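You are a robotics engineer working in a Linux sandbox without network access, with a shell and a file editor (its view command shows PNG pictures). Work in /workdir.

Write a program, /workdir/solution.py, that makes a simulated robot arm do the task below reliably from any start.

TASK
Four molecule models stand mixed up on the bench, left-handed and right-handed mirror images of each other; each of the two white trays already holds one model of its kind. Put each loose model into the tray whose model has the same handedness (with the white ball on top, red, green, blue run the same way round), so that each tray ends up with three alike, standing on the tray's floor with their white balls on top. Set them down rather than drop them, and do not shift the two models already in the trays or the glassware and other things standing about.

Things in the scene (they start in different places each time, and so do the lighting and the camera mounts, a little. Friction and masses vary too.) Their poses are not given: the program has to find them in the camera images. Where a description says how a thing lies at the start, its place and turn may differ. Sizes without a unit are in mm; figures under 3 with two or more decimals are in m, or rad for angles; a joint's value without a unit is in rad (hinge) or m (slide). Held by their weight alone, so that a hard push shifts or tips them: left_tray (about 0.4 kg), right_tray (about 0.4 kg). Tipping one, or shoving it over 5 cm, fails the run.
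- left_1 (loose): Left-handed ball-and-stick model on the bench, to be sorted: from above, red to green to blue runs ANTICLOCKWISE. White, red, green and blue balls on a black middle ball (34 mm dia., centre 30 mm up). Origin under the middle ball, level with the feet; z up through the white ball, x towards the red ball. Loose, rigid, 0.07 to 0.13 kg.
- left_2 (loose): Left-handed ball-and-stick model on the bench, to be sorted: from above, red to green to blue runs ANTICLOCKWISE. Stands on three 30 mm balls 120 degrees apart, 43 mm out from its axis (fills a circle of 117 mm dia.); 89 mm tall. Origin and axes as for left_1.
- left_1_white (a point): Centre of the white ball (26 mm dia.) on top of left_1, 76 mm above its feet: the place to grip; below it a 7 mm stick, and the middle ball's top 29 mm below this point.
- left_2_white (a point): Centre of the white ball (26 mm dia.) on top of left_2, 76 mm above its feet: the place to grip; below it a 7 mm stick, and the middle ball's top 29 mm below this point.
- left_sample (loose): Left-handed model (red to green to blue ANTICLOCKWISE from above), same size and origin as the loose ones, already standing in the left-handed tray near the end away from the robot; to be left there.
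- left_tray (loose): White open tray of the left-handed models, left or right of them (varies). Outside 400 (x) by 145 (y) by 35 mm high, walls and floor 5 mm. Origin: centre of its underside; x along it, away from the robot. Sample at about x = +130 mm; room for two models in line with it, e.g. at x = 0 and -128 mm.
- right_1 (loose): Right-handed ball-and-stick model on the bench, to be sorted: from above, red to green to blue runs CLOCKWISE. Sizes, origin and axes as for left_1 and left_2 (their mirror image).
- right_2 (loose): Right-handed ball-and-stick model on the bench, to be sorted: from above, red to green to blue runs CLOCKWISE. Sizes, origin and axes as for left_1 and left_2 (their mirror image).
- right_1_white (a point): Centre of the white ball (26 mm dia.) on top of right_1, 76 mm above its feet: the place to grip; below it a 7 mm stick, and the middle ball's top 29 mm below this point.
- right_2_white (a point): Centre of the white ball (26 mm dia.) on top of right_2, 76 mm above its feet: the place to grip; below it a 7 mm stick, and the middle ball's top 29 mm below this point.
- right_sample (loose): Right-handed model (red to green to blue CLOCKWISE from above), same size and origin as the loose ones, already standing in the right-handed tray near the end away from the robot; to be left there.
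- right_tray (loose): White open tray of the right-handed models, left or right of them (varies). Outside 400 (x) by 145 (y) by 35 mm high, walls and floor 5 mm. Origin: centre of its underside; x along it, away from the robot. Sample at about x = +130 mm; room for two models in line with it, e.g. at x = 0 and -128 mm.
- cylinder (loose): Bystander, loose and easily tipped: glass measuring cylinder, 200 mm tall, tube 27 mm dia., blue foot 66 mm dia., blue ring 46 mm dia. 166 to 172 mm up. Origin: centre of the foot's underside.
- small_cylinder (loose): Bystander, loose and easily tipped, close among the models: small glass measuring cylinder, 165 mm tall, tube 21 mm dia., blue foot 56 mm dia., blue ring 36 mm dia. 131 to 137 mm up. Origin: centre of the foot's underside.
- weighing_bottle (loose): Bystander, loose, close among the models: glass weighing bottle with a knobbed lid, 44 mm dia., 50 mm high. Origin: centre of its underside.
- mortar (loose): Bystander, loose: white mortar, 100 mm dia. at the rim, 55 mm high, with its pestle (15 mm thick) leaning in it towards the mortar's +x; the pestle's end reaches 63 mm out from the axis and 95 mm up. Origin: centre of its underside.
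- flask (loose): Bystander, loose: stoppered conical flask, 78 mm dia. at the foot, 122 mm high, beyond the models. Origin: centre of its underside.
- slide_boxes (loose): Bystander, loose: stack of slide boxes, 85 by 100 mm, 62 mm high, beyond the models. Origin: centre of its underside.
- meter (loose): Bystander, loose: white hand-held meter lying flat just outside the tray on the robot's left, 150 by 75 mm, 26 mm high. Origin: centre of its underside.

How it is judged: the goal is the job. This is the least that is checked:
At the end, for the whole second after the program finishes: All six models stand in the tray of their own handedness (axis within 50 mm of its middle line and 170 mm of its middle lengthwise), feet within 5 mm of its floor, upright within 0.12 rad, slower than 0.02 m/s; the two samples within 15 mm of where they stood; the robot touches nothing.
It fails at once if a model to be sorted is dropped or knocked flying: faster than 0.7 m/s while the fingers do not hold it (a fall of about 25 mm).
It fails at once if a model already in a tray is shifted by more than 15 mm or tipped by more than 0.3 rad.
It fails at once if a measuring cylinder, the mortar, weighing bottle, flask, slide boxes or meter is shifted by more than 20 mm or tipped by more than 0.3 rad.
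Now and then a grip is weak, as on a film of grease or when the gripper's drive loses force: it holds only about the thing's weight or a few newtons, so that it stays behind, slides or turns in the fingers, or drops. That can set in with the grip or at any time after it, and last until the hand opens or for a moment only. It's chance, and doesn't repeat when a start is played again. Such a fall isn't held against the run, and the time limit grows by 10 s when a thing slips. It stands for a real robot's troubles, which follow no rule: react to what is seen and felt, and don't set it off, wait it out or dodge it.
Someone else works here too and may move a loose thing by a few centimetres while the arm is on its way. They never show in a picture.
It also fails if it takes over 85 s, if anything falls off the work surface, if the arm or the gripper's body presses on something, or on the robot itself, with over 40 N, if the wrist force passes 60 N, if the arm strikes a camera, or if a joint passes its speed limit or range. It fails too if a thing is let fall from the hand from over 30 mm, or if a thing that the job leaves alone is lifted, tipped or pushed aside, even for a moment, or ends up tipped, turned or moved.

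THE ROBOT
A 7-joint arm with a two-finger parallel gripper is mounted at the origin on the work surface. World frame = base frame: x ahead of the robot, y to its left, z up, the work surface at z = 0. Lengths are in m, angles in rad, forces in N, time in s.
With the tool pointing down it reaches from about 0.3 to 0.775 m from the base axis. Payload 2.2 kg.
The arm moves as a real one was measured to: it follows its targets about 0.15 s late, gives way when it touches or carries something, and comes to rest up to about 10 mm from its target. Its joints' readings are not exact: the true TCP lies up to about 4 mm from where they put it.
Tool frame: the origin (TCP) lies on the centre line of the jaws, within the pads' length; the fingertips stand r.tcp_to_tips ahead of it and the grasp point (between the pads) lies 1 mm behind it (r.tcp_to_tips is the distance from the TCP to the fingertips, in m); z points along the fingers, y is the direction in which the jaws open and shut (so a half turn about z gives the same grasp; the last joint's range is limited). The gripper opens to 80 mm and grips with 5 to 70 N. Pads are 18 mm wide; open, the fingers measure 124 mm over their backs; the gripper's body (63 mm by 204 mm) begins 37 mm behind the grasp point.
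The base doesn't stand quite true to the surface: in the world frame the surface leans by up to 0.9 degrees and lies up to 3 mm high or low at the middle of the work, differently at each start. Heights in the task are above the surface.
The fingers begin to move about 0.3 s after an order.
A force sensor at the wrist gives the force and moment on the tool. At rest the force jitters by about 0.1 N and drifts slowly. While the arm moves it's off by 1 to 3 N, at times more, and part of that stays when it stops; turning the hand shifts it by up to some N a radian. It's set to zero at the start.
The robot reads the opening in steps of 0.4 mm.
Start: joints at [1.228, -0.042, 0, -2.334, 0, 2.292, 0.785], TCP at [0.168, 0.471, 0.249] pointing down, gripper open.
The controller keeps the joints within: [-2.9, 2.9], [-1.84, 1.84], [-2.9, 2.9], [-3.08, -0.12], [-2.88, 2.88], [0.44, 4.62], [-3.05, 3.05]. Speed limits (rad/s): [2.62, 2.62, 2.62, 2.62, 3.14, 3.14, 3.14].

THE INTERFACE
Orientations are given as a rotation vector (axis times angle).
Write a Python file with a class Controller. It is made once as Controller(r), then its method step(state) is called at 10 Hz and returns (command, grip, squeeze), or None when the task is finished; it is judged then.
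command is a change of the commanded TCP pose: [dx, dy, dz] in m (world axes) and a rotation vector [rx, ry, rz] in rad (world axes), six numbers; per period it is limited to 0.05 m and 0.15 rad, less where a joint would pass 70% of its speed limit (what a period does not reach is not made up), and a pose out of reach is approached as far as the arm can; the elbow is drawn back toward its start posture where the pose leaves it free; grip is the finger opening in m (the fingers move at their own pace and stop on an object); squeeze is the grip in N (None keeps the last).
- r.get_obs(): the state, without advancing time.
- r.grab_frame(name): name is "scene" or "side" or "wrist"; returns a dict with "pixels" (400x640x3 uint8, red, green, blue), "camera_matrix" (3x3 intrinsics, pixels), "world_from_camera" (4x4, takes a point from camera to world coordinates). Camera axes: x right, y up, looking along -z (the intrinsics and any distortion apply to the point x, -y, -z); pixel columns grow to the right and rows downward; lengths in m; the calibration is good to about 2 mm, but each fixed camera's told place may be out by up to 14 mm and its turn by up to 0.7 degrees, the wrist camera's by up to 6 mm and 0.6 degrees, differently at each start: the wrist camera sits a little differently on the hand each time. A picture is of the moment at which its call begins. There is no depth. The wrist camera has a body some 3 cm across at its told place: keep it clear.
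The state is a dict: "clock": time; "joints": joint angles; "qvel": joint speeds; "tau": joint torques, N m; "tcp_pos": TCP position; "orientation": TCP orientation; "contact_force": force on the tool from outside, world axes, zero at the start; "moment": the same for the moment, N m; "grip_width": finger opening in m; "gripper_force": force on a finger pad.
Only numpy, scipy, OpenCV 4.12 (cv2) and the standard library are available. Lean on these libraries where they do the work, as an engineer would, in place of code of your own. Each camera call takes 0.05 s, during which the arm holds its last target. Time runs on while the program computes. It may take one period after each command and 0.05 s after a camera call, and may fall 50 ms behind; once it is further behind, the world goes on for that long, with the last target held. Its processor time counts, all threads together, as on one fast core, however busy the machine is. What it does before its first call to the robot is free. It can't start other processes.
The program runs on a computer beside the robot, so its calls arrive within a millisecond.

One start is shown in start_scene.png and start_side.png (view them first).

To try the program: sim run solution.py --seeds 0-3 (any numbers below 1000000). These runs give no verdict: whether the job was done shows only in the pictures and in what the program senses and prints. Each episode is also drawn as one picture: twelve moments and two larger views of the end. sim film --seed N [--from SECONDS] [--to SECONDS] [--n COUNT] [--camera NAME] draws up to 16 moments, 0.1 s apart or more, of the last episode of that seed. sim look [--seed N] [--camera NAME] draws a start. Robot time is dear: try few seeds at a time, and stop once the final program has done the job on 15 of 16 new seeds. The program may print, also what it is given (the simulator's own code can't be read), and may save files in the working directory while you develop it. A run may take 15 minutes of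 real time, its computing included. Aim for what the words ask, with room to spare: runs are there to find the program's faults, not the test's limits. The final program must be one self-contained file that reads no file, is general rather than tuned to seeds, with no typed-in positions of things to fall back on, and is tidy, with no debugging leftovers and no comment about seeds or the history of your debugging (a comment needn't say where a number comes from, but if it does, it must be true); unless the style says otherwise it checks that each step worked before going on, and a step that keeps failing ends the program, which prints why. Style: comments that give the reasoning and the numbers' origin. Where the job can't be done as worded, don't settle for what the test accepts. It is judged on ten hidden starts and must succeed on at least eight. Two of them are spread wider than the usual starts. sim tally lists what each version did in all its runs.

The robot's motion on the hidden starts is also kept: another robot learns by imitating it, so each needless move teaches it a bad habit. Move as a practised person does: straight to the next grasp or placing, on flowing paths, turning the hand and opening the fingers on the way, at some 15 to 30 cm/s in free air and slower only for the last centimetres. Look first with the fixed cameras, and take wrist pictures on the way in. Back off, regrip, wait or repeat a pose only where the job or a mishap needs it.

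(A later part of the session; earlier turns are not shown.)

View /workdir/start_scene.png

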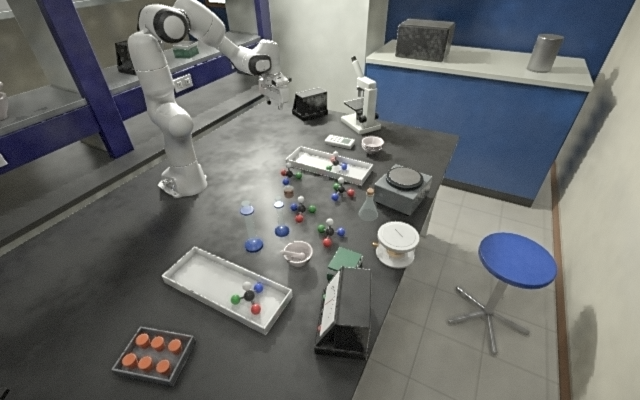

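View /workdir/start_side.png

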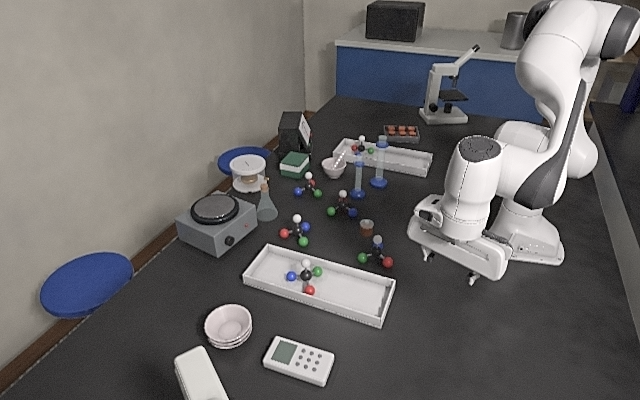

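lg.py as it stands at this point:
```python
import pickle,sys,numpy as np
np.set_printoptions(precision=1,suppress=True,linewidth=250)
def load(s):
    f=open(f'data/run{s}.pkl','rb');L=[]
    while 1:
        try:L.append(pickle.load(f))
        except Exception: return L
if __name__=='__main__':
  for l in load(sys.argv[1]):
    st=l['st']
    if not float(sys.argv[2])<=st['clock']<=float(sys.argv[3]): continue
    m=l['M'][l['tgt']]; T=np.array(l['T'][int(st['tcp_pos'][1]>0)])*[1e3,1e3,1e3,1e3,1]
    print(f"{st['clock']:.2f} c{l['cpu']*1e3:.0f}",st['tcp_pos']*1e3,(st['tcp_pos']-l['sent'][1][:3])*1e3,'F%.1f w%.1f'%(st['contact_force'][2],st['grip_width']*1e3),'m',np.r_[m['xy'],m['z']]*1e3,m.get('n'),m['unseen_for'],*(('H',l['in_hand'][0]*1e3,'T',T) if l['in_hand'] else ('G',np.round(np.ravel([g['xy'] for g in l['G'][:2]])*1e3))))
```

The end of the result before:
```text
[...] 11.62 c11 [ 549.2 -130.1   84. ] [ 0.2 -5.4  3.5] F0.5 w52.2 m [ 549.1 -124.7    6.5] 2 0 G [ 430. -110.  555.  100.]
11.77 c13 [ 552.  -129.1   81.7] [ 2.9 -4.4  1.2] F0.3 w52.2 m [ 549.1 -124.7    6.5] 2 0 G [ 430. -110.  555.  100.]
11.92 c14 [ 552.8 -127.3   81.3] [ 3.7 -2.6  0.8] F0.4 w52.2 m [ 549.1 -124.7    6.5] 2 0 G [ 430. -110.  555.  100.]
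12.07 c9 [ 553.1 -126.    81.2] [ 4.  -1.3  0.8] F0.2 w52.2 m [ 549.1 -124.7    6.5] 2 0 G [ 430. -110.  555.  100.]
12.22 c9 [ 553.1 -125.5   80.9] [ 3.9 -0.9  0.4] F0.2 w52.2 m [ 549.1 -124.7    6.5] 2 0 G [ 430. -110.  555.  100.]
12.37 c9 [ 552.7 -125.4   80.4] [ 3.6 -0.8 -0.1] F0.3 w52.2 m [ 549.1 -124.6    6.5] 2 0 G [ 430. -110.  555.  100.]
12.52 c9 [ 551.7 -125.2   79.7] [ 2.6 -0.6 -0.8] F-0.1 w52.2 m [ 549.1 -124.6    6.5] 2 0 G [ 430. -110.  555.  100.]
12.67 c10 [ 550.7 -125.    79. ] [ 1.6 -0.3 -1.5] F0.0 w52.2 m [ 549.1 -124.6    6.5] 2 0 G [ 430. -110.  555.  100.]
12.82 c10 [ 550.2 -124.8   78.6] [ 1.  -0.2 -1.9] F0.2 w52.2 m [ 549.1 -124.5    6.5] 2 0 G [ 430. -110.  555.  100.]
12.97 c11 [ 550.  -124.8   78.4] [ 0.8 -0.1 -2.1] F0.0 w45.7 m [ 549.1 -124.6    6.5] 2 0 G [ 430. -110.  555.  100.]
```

```bash
cd /workdir; cat > idf.py <<'E'
from lg import *
from scipy.spatial.transform import Rotation as R
np.set_printoptions(precision=4)
DH=[(0,.333,0),(0,0,-1),(0,.316,1),(.0825,0,1),(-.0825,.384,-1),(0,0,1),(.088,0,1)]
def jac(q,tcp=None):
    Rm=np.eye(3);p=np.zeros(3);A=[];O=[]
    for (a,d,al),t in zip(DH,q):
        p=p+Rm[:,0]*a; Rm=Rm@R.from_euler('XZ',[al*np.pi/2,t]).as_matrix(); p=p+Rm[:,2]*d; A.append(Rm[:,2]);O.append(p)
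    if tcp is None: return p,Rm
    A=np.array(A); return np.vstack([np.cross(A,tcp-np.array(O)).T,A.T])
rows=[]
for s in sys.argv[1:]:
    L=load(s); p=L[0]['st']['tcp_pos'].copy(); Q=R.from_rotvec(L[0]['st']['orientation'])
    o,Rm=jac(L[30]['st']['joints']); print(Rm.T@(L[30]['st']['tcp_pos']-o))
    for i,l in enumerate(L[:-1]):
        st=l['st']; e=np.r_[p-st['tcp_pos'],(Q*R.from_rotvec(st['orientation']).inv()).as_rotvec()]
        if i>1 and st['contact_force'][2]<3.5:
            a,b=L[i-1]['st'],L[i+1]['st']
            rows.append((e,jac(st['joints'],st['tcp_pos']),st['qvel'],(b['qvel']-a['qvel'])/.3))
        p+=l['o'][0][:3]; Q=R.from_rotvec(l['o'][0][3:])*Q
W=np.array([1,1,1,.2,.2,.2])
for v0 in(.005,.01,.02,.04,.08):
    A=np.vstack([W[:,None]*np.hstack([J*v,J*np.tanh(v/v0),J*a]) for e,J,v,a in rows]); y=np.concatenate([W*r[0] for r in rows])
    x=np.linalg.lstsq(A,y,rcond=None)[0]; print(v0,(A@x-y).reshape(-1,6).std(0)*1e3); print(x.reshape(-1,7))
E
python3 idf.py 6; cat > fr.py <<'E'
from lg import *
import cv2
L=load(sys.argv[1]); ims=[]
for t in sys.argv[2:]:
    l=min(L,key=lambda l:abs(l['st']['clock']-float(t))); im=l['F'][0][1]['pixels']
    if im.ndim<3: im=cv2.imdecode(im,1)
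    ims.append(cv2.putText(im.copy(),t,(5,20),0,.7,(255,255,0),2))
cv2.imwrite('o.png',np.vstack([np.hstack(ims[i:i+3]) for i in range(0,len(ims),3)])[...,::-1])
E
python3 fr.py 6 3.07 4.4 5.3 7.1 7.27 7.42 7.57 7.72 8.9
```

View /workdir/o.png

```text
[ 0.     -0.      0.2112]
0.005 [4.3091 3.2804 4.799  2.6688 2.4524 1.7659]
[[0.1529 0.2006 0.1615 0.2025 0.2153 0.264  0.2054]
 [0.0032 0.0042 0.0017 0.0033 0.0144 0.013  0.0123]
 [0.0134 0.0212 0.0132 0.0217 0.0018 0.0332 0.0121]]
0.01 [4.2639 3.2264 4.7986 2.643  2.4185 1.8128]
[[0.1499 0.1985 0.1574 0.2001 0.2087 0.2568 0.2023]
 [0.004  0.0051 0.0027 0.004  0.0165 0.0155 0.0143]
 [0.0129 0.0211 0.0129 0.0215 0.0011 0.0329 0.0117]]
0.02 [4.2023 3.206  4.8332 2.6499 2.4257 1.8781]
[[0.1487 0.1957 0.1555 0.197  0.2034 0.2501 0.2   ]
 [0.0044 0.0065 0.0032 0.005  0.0181 0.0176 0.0158]
 [0.0127 0.021  0.0128 0.0214 0.001  0.0328 0.0116]]
0.04 [4.1735 3.2238 4.8941 2.6756 2.449  1.9274]
[[0.1504 0.1929 0.1576 0.1937 0.1948 0.2434 0.1967]
 [0.0041 0.008  0.0027 0.0065 0.0206 0.0197 0.0181]
 [0.0131 0.0209 0.0132 0.0216 0.0008 0.0329 0.0114]]
0.08 [4.2002 3.201  4.9799 2.7084 2.49   1.9209]
[[ 0.1544  0.1918  0.1648  0.1899  0.1747  0.2333  0.1892]
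 [ 0.0032  0.0086  0.001   0.0083  0.0275  0.024   0.0228]
 [ 0.0138  0.021   0.0141  0.0221 -0.0001  0.0332  0.0109]]
```

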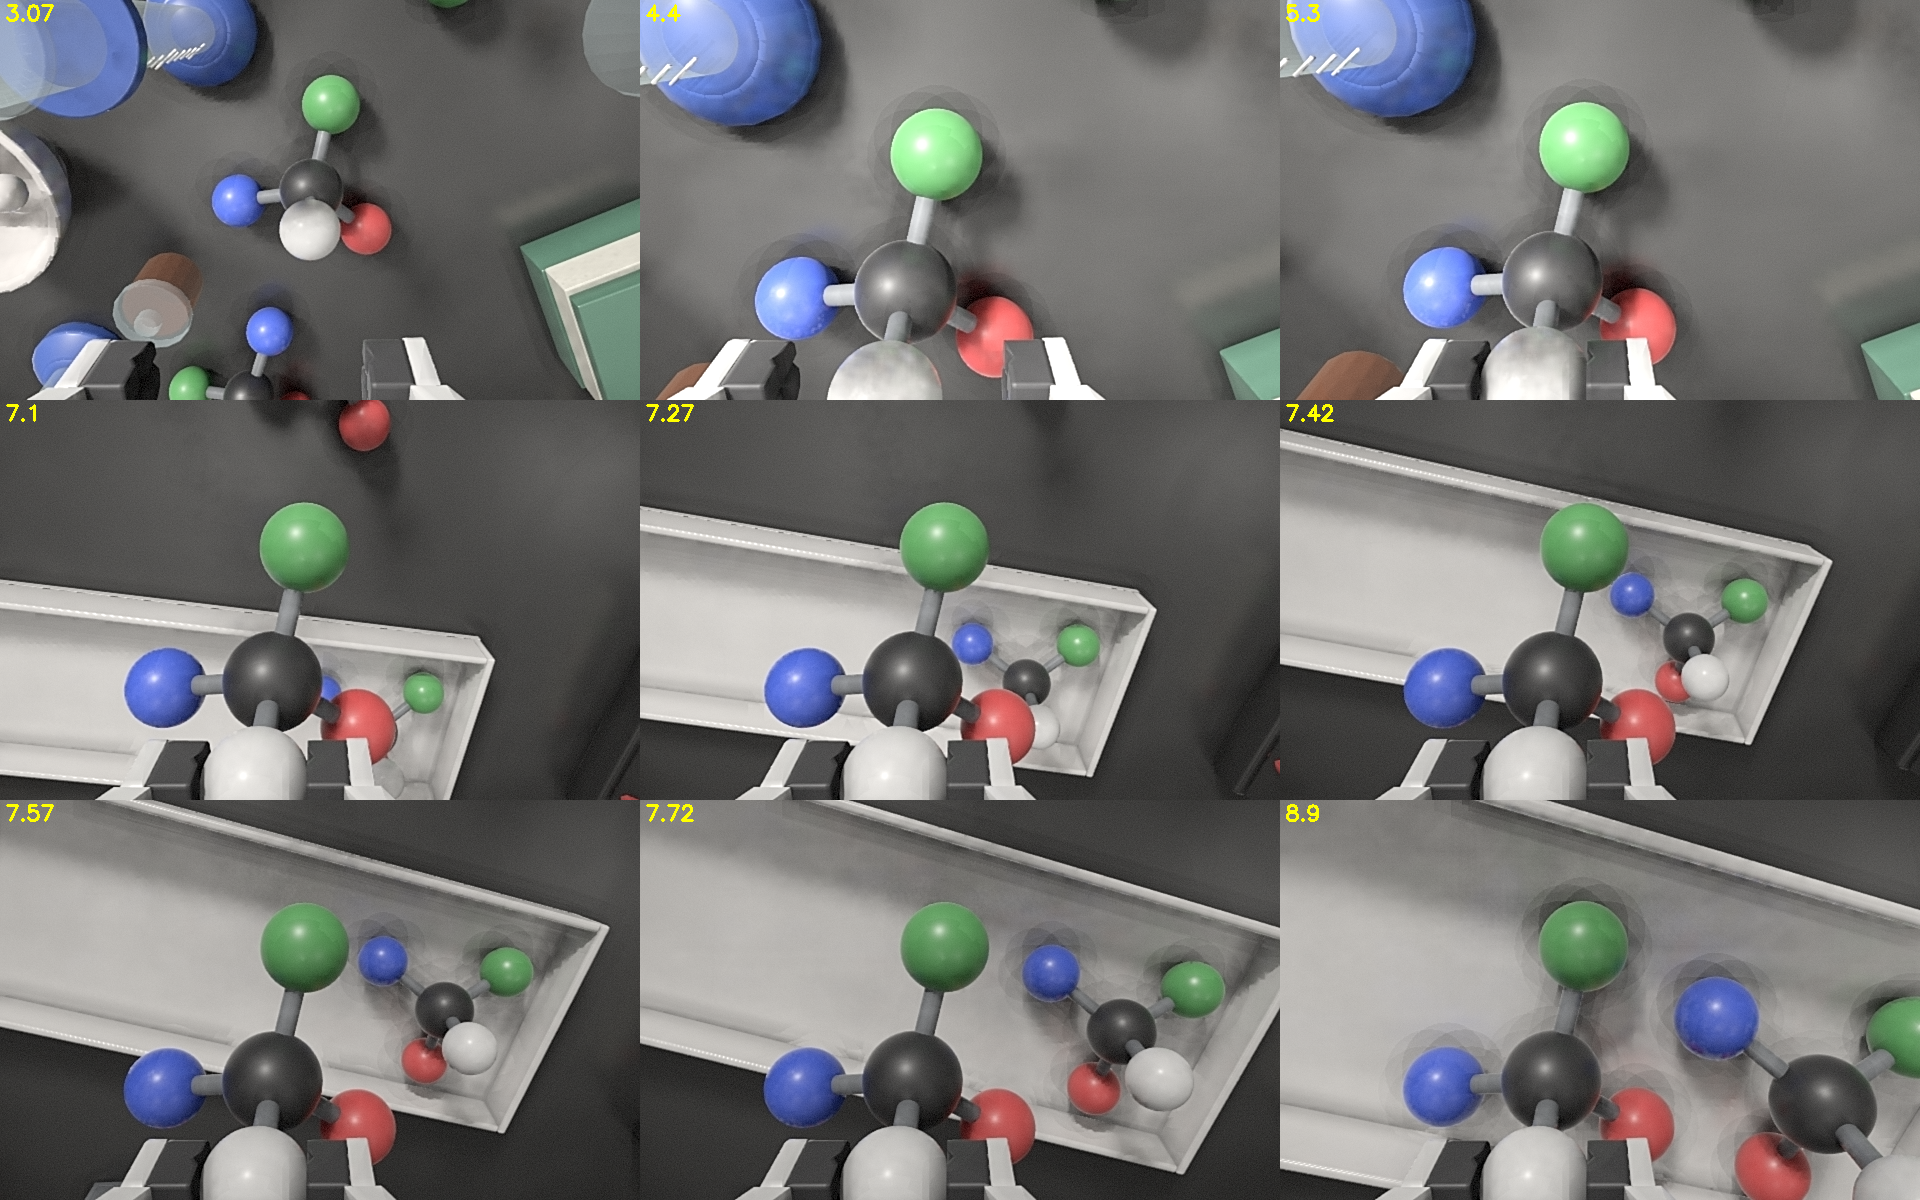

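```bash
cd /workdir; python3 - <<'E'
s=open('idf.py').read()
s=s[:s.index('rows=[]')]+'''
rows=[]
if __name__=='__main__':
  for s in sys.argv[1:]:
    L=load(s); p=L[0]['st']['tcp_pos'].copy(); Q=R.from_rotvec(L[0]['st']['orientation'])
    q=np.array([l['st']['joints'] for l in L]); dq=np.diff(q,axis=0)
    for i,l in enumerate(L[:-3]):
        st=l['st']; e=np.r_[p-st['tcp_pos'],(Q*R.from_rotvec(st['orientation']).inv()).as_rotvec()]
        if i>2 and max(x['st']['contact_force'][2] for x in L[i-2:i+2])<4.5:
            rows.append((e,jac(st['joints'],st['tcp_pos']),dq[i-2:i+2]))
        p+=l['o'][0][:3]; Q=R.from_rotvec(l['o'][0][3:])*Q
  W=np.array([1,1,1,.1,.1,.1])
  for name,f in dict(
    a=lambda J,d,v:[J*d[1],J*d[2],J*np.tanh((d[1]+d[2])/2/v)],
    b=lambda J,d,v:[J*d[1],J*d[2],J*np.tanh(d[2]/v)],
    c=lambda J,d,v:[J*d[0],J*d[1],J*d[2],J*d[3],J*np.tanh(d[2]/v)],
    d=lambda J,d,v:[J*d[2],J*np.tanh(d[2]/v)],
    e=lambda J,d,v:[J*d[1],J*np.tanh(d[1]/v)]).items():
   for v0 in(.001,.003,.008):
    A=np.vstack([W[:,None]*np.hstack(f(J,d,v0)) for e,J,d in rows]); y=np.concatenate([W*r[0] for r in rows])
    x=np.linalg.lstsq(A,y,rcond=None)[0]; print(name,v0,(A@x-y).reshape(-1,6).std(0)*1e3)
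    if v0==.003:print(x.reshape(-1,7))
'''
open('idf.py','w').write(s)
E
python3 idf.py 6
```

```text
a 0.001 [3.7973 2.2199 3.7176 1.3266 1.4867 0.9361]
a 0.003 [3.735  2.2465 3.726  1.3463 1.4995 0.9813]
[[-0.0449 -0.0875  0.0568 -0.0493  0.8692 -0.1696  0.3224]
 [ 1.0517  1.4427  0.9235  1.3745  0.3901  2.2056  0.9015]
 [ 0.0016  0.0054  0.0011  0.0054  0.0203  0.008   0.0175]]
a 0.008 [3.6446 2.2439 3.8169 1.3812 1.4985 0.9839]
b 0.001 [3.7277 2.1637 3.7652 1.3675 1.4383 0.9041]
b 0.003 [3.7127 2.192  3.7594 1.3761 1.4515 0.9477]
[[-0.0253 -0.0911  0.0748 -0.0418  0.9201 -0.14    0.3905]
 [ 1.0266  1.4543  0.8893  1.3723  0.3531  2.1344  0.8473]
 [ 0.0019  0.0049  0.0018  0.0052  0.02    0.0098  0.0173]]
b 0.008 [3.6733 2.1874 3.8576 1.3897 1.4662 0.9756]
c 0.001 [2.8255 1.8473 3.0039 1.2325 1.3795 1.0088]
c 0.003 [2.8    1.8803 3.0197 1.2428 1.3716 1.0331]
[[ 0.2088  0.2947  0.1804  0.329   0.6141  0.4542  0.4117]
 [-0.335  -0.285  -0.2251 -0.3176 -0.6767  0.0522 -0.5714]
 [ 1.0734  1.1522  1.1324  1.1487  1.9691  1.0119  1.8276]
 [ 0.095   0.3967 -0.107   0.3287 -0.5004  1.0323 -0.4148]
 [ 0.0009  0.0007  0.0011  0.0033  0.0206 -0.0001  0.0178]]
c 0.008 [2.761  1.9008 3.0264 1.2658 1.3539 1.0337]
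d 0.001 [3.7357 2.1708 3.9319 1.5862 1.3822 0.8589]
d 0.003 [3.7253 2.1969 3.9175 1.593  1.3946 0.8996]
[[1.0075 1.3711 1.0003 1.3278 1.0937 2.0171 1.2592]
 [0.0016 0.0049 0.0018 0.0058 0.0218 0.0102 0.0158]]
d 0.008 [3.7157 2.1875 3.983  1.6072 1.4127 0.9204]
e 0.001 [ 6.5152  7.4894 10.773   1.6868  2.3239  1.6416]
e 0.003 [ 6.5344  7.5477 10.6692  1.7017  2.3313  1.7613]
[[0.6111 1.0659 0.7036 1.0144 1.1345 2.0857 1.0469]
 [0.0148 0.0129 0.0142 0.0123 0.0364 0.0171 0.0302]]
e 0.008 [ 6.5592  7.7552 10.704   1.7617  2.3817  1.9427]
```

```bash
cd /workdir; cat > t1.py <<'E'
from idf import *
np.set_printoptions(precision=1)
L=load(6); p=L[0]['st']['tcp_pos'].copy(); Q=R.from_rotvec(L[0]['st']['orientation'])
for l in L[14:70]:pass
for i,l in enumerate(L):
    st=l['st']; M=R.from_rotvec(st['orientation']); e=np.r_[p-st['tcp_pos'],(Q*M.inv()).as_rotvec()]
    if 14<i<66: print('%.2f'%st['clock'],'cmd-ref',(p-l['sent'][1][:3])*1e3,'cmd-meas',e*1e3,'tilt',M.apply([0,0,1])[:2]*1e3,np.round(st['qvel']*100))
    p+=l['o'][0][:3]; Q=R.from_rotvec(l['o'][0][3:])*Q
E
python3 t1.py
```

```text
2.62 cmd-ref [10.5  5.4 -6.6] cmd-meas [ 51.9 -23.5 -25.5 -10.8  24.7  40.9] tilt [27.7  3. ] [-27.  74. -10.  62.  50.  -0. -79.]
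2.77 cmd-ref [11.3  5.1 -7.4] cmd-meas [ 51.2 -22.5 -42.1  -7.3  25.1  41.7] tilt [21.3 -0.9] [-35.  88.   0.  63.  59.   0. -79.]
2.92 cmd-ref [12.   4.5 -8.4] cmd-meas [ 44.5 -15.1 -51.9   2.1  14.1  38.5] tilt [ 5.  -9.7] [-44.  98.  15.  65.  56.   3. -69.]
3.07 cmd-ref [13.2  4.2 -9.7] cmd-meas [ 24.7  -2.6 -48.5  15.2  -0.3  25.9] tilt [-10.6 -20.2] [-46.  90.  32.  54.  39.  14. -41.]
3.22 cmd-ref [14.1  3.5 -9.6] cmd-meas [ 11.3   3.1 -27.   25.8 -19.6  14.1] tilt [-27.1 -25.9] [-30.  59.  32.  24.  19.  26. -14.]
3.37 cmd-ref [13.6  2.8 -6.3] cmd-meas [  8.6   0.6  -9.   31.4 -31.1   7. ] tilt [-31.8 -25.3] [-17.  21.  22.   5.   5.  20.  -3.]
3.52 cmd-ref [11.7  1.8 -1.1] cmd-meas [  5.6  -1.1  -3.6  29.6 -32.    3.8] tilt [-24.8 -17.4] [-17.   1.  15.  -0.   1.   9.  -2.]
3.67 cmd-ref [9.5 0.8 1.9] cmd-meas [  1.6  -0.5  -4.   24.4 -30.4   3.8] tilt [-17.1  -8. ] [-15.   0.  14.  -0.   0.   7.  -2.]
3.82 cmd-ref [6.7 0.4 2.2] cmd-meas [ -1.    0.1  -2.   18.7 -29.6   5.5] tilt [-11.9  -0.5] [-11.   0.  12.  -5.  -0.  10.  -0.]
3.97 cmd-ref [4.1 0.3 1.4] cmd-meas [ -2.2   0.2   0.7  13.9 -28.    6.6] tilt [-7.3  4.3] [-8. -0.  9. -5. -0. 10. -0.]
4.12 cmd-ref [1.9 0.3 1.3] cmd-meas [ -3.3  -0.1   3.5   9.3 -25.5   7.2] tilt [-3.1  7.8] [-6. -0.  7. -4. -0.  8. -0.]
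4.27 cmd-ref [0.1 0.1 2.1] cmd-meas [ -3.8  -0.8   5.6   3.2 -22.7   8.1] tilt [ 0.5 12. ] [-6. -3.  6. -5. -0.  5.  0.]
4.42 cmd-ref [-1.3 -0.2  3.3] cmd-meas [ -3.7  -1.5   6.1  -4.2 -20.    7.9] tilt [ 3.1 16.4] [-6. -5.  6. -6. -4.  3.  0.]
4.57 cmd-ref [-2.1 -0.6  4.3] cmd-meas [ -3.1  -1.6   5.3  -8.5 -18.4   1.8] tilt [ 3.8 16.8] [-5. -6.  6. -4. -8.  1.  0.]
4.72 cmd-ref [-2.5 -1.   4.7] cmd-meas [ -2.2  -1.5   4.2 -10.6 -17.8  -5.2] tilt [ 3.5 14.8] [-5. -4.  5. -3. -8.  0.  4.]
4.87 cmd-ref [-2.5 -1.   4.7] cmd-meas [ -1.5  -1.3   3.6  -7.  -18.7  -5.8] tilt [ 2.6 11.3] [-5. -2.  5. -1. -8.  1.  6.]
5.02 cmd-ref [-2.5 -1.   4.7] cmd-meas [ -1.3  -1.3   3.7  -5.5 -19.   -5.7] tilt [2.3 9.7] [-6. -1.  6. -0. -6.  1.  4.]
5.17 cmd-ref [-2.5 -1.   4.7] cmd-meas [ -1.4  -1.3   3.8  -5.2 -18.9  -5.7] tilt [2.4 9.5] [-6. -1.  6. -0. -5.  1.  4.]
5.32 cmd-ref [-2.5 -1.   4.7] cmd-meas [ -1.4  -1.3   3.8  -5.4 -19.1  -5.7] tilt [2.2 9.6] [-6. -1.  6. -0. -5.  1.  3.]
5.47 cmd-ref [-2.1 -1.1  4.4] cmd-meas [ -1.1  -1.4   7.3  -7.8 -18.6  -8.7] tilt [2.1 9.7] [-6. -1.  5. -0. -5. -0.  4.]
5.62 cmd-ref [-1.7 -1.2  4. ] cmd-meas [ -1.3  -1.2  26.8  -7.8 -16.3  -9.9] tilt [3.9 7.2] [-3. -5.  3. -0. -9.  0.  8.]
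5.77 cmd-ref [-1.6 -1.2  4.3] cmd-meas [ -6.7  -1.3  47.1  -4.4   6.7 -10.5] tilt [25.9  2.2] [ -1. -27.  -0.  -1. -15.  -7.  13.]
5.92 cmd-ref [-3.4 -1.2  5.8] cmd-meas [-13.5  -6.4  51.   -7.5  27.7  -9.1] tilt [40.5  4.8] [ -2. -51.   0.  -0. -19. -45.  13.]
6.07 cmd-ref [-6.5 -2.   7. ] cmd-meas [-18.8 -26.7  36.9 -14.7  35.3   7.3] tilt [38.3 10.6] [ -6. -53.  -3.  -0. -19. -55.   2.]
6.22 cmd-ref [-9.2 -3.1  5.9] cmd-meas [-21.8 -47.   10.5 -13.9  32.1  47.5] tilt [25.9  6.8] [-23. -38.  -8.  -8. -17. -37. -17.]
6.37 cmd-ref [-10.5  -3.6   3. ] cmd-meas [-18.8 -47.1  -2.7  -8.8  22.4  77.6] tilt [9.9 0.2] [-40. -14. -10. -17.  -4.  -5. -59.]
6.52 cmd-ref [-10.   -2.1   0.4] cmd-meas [-13.2 -40.8   0.2  -5.6   8.3  93.9] tilt [-6.5 -2.9] [-40.   0.  -6. -10.  -0.   0. -69.]
6.67 cmd-ref [-7.6  1.3  0.3] cmd-meas [ -8.1 -39.8   3.1  -5.1  -1.8  98.3] tilt [-14.6  -2.9] [-37.   0.  -3.  -0.  -0.  -0. -68.]
6.82 cmd-ref [-4.5  3.8  1.4] cmd-meas [ -3.9 -42.6   3.6  -4.2  -5.6  96.1] tilt [-14.5  -3.7] [-37.  -0.  -3.   1.  -0.   0. -68.]
6.97 cmd-ref [-0.9  4.4  2.2] cmd-meas [  0.1 -46.    0.8  -0.7  -2.3  90.9] tilt [-7.3 -7.1] [-40.   2.  -2.   9.  -0.  -0. -69.]
7.12 cmd-ref [2.8 3.7 1.7] cmd-meas [  2.5 -47.9  -3.4   9.5   5.6  84.3] tilt [  2.4 -16.2] [-43.  14.  -1.  21.  -0.  -0. -69.]
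7.27 cmd-ref [ 6.1  2.5 -0. ] cmd-meas [  3.1 -48.1  -9.1  24.8  12.   78.2] tilt [  8.2 -27.9] [-43.  27.   0.  32.   7.  -1. -70.]
7.42 cmd-ref [ 8.4  1.7 -1.7] cmd-meas [  3.1 -39.2 -23.   34.8  13.3  68.3] tilt [  7.7 -31. ] [-42.  38.   0.  39.  14.  -6. -68.]
7.57 cmd-ref [ 9.9  1.1 -2.7] cmd-meas [  8.2 -16.1 -39.5  36.2   4.6  45.5] tilt [ -2.3 -24.5] [-36.  46.   8.  30.  16.  -0. -50.]
7.72 cmd-ref [11.2  0.7 -3.2] cmd-meas [ 12.4  -4.3 -38.9  15.2 -22.2  23.1] tilt [-27.9   2.7] [-20.  48.  18.  16.  11.  13. -20.]
7.87 cmd-ref [12.5 -0.7 -2.8] cmd-meas [ 11.2  -7.4 -19.5   1.1 -39.5   9.4] tilt [-38.5  15.9] [-8. 39. 15.  6.  5. 29. -2.]
8.02 cmd-ref [12.2 -3.3 -0.8] cmd-meas [  7.6  -9.8  -6.   -1.4 -45.7   2.4] tilt [-35.3  14.2] [-9. 17.  8.  6.  2. 18. -1.]
8.17 cmd-ref [10.6 -5.7  1.8] cmd-meas [  5.4  -8.1  -3.5  -1.2 -43.9   1. ] tilt [-24.8  10.3] [-11.   2.   7.   0.   0.   9.  -1.]
8.32 cmd-ref [ 8.8 -6.6  2.7] cmd-meas [  4.1  -5.3  -4.7  -2.8 -39.7   2.3] tilt [-14.6   9.2] [-10.   1.   7.   0.  -0.   6.  -0.]
8.47 cmd-ref [ 7.1 -6.1  1.6] cmd-meas [  2.7  -3.1  -3.9  -5.6 -35.9   3.1] tilt [-7.2  9.6] [-7.  2.  6. -2.  0.  7. -0.]
8.62 cmd-ref [ 5.6 -5.1 -0.1] cmd-meas [  1.9  -2.3  -6.1  -8.4 -32.2   2.8] tilt [-1.8 10. ] [-5. -0.  5. -5.  0.  8. -0.]
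8.77 cmd-ref [ 4.3 -4.1 -1.1] cmd-meas [  1.9  -2.8  -6.5 -11.5 -28.6   1.8] tilt [ 2.3 10.6] [-4.  1.  5. -7. -0.  9. -0.]
8.92 cmd-ref [ 3.4 -3.7 -1.8] cmd-meas [  1.5  -3.   -7.5 -12.8 -23.2   1. ] tilt [7.1 9.2] [-2. -0.  2.  0. -0.  1.  0.]
9.07 cmd-ref [ 3.4 -3.7 -1.8] cmd-meas [  1.5  -3.   -7.3 -14.1 -21.7   1.8] tilt [ 8.6 10.5] [-2.  0.  2.  0. -0.  0.  0.]
9.22 cmd-ref [ 3.4 -3.7 -1.8] cmd-meas [  1.5  -3.   -7.3 -15.9 -20.1   2.6] tilt [10.2 12.3] [-3. -1.  3.  0. -0.  0.  0.]
9.37 cmd-ref [ 3.4 -3.7 -1.8] cmd-meas [  1.7  -3.8  -5.5 -18.4 -17.1   3.3] tilt [13.2 14.8] [-5.  2.  7. -6.  0.  9. -0.]
9.52 cmd-ref [ 3.4 -3.7 -1.8] cmd-meas [  2.3  -5.3  -1.9 -20.3 -14.8   2.9] tilt [15.5 16.7] [-4.  1.  4. -1. -2.  3. -0.]
9.67 cmd-ref [ 3.  -4.2 -1.8] cmd-meas [  1.8  -5.5   2.1 -23.8  -9.3   0. ] tilt [17.2 16.1] [-3. -0.  3.  0. -3.  2.  0.]
9.82 cmd-ref [ 2.6 -4.7 -1.8] cmd-meas [  1.7  -4.   23.1 -23.4  -6.2  -3.9] tilt [16.  11.9] [-0. -1. -0.  2. -7. -0.  3.]
9.97 cmd-ref [ 2.3 -4.7 -0.8] cmd-meas [-1.8 14.2 46.2 -8.7  9.8 17.4] tilt [28.2 -5.7] [ -0. -23.   1.   0. -11.  -3.   6.]
10.12 cmd-ref [ 0.2 -3.3  2.3] cmd-meas [-8.4 45.1 48.4 -0.8 29.4 61. ] tilt [ 41.2 -12.4] [  6. -54.  10.  -9. -16. -41.   9.]
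```

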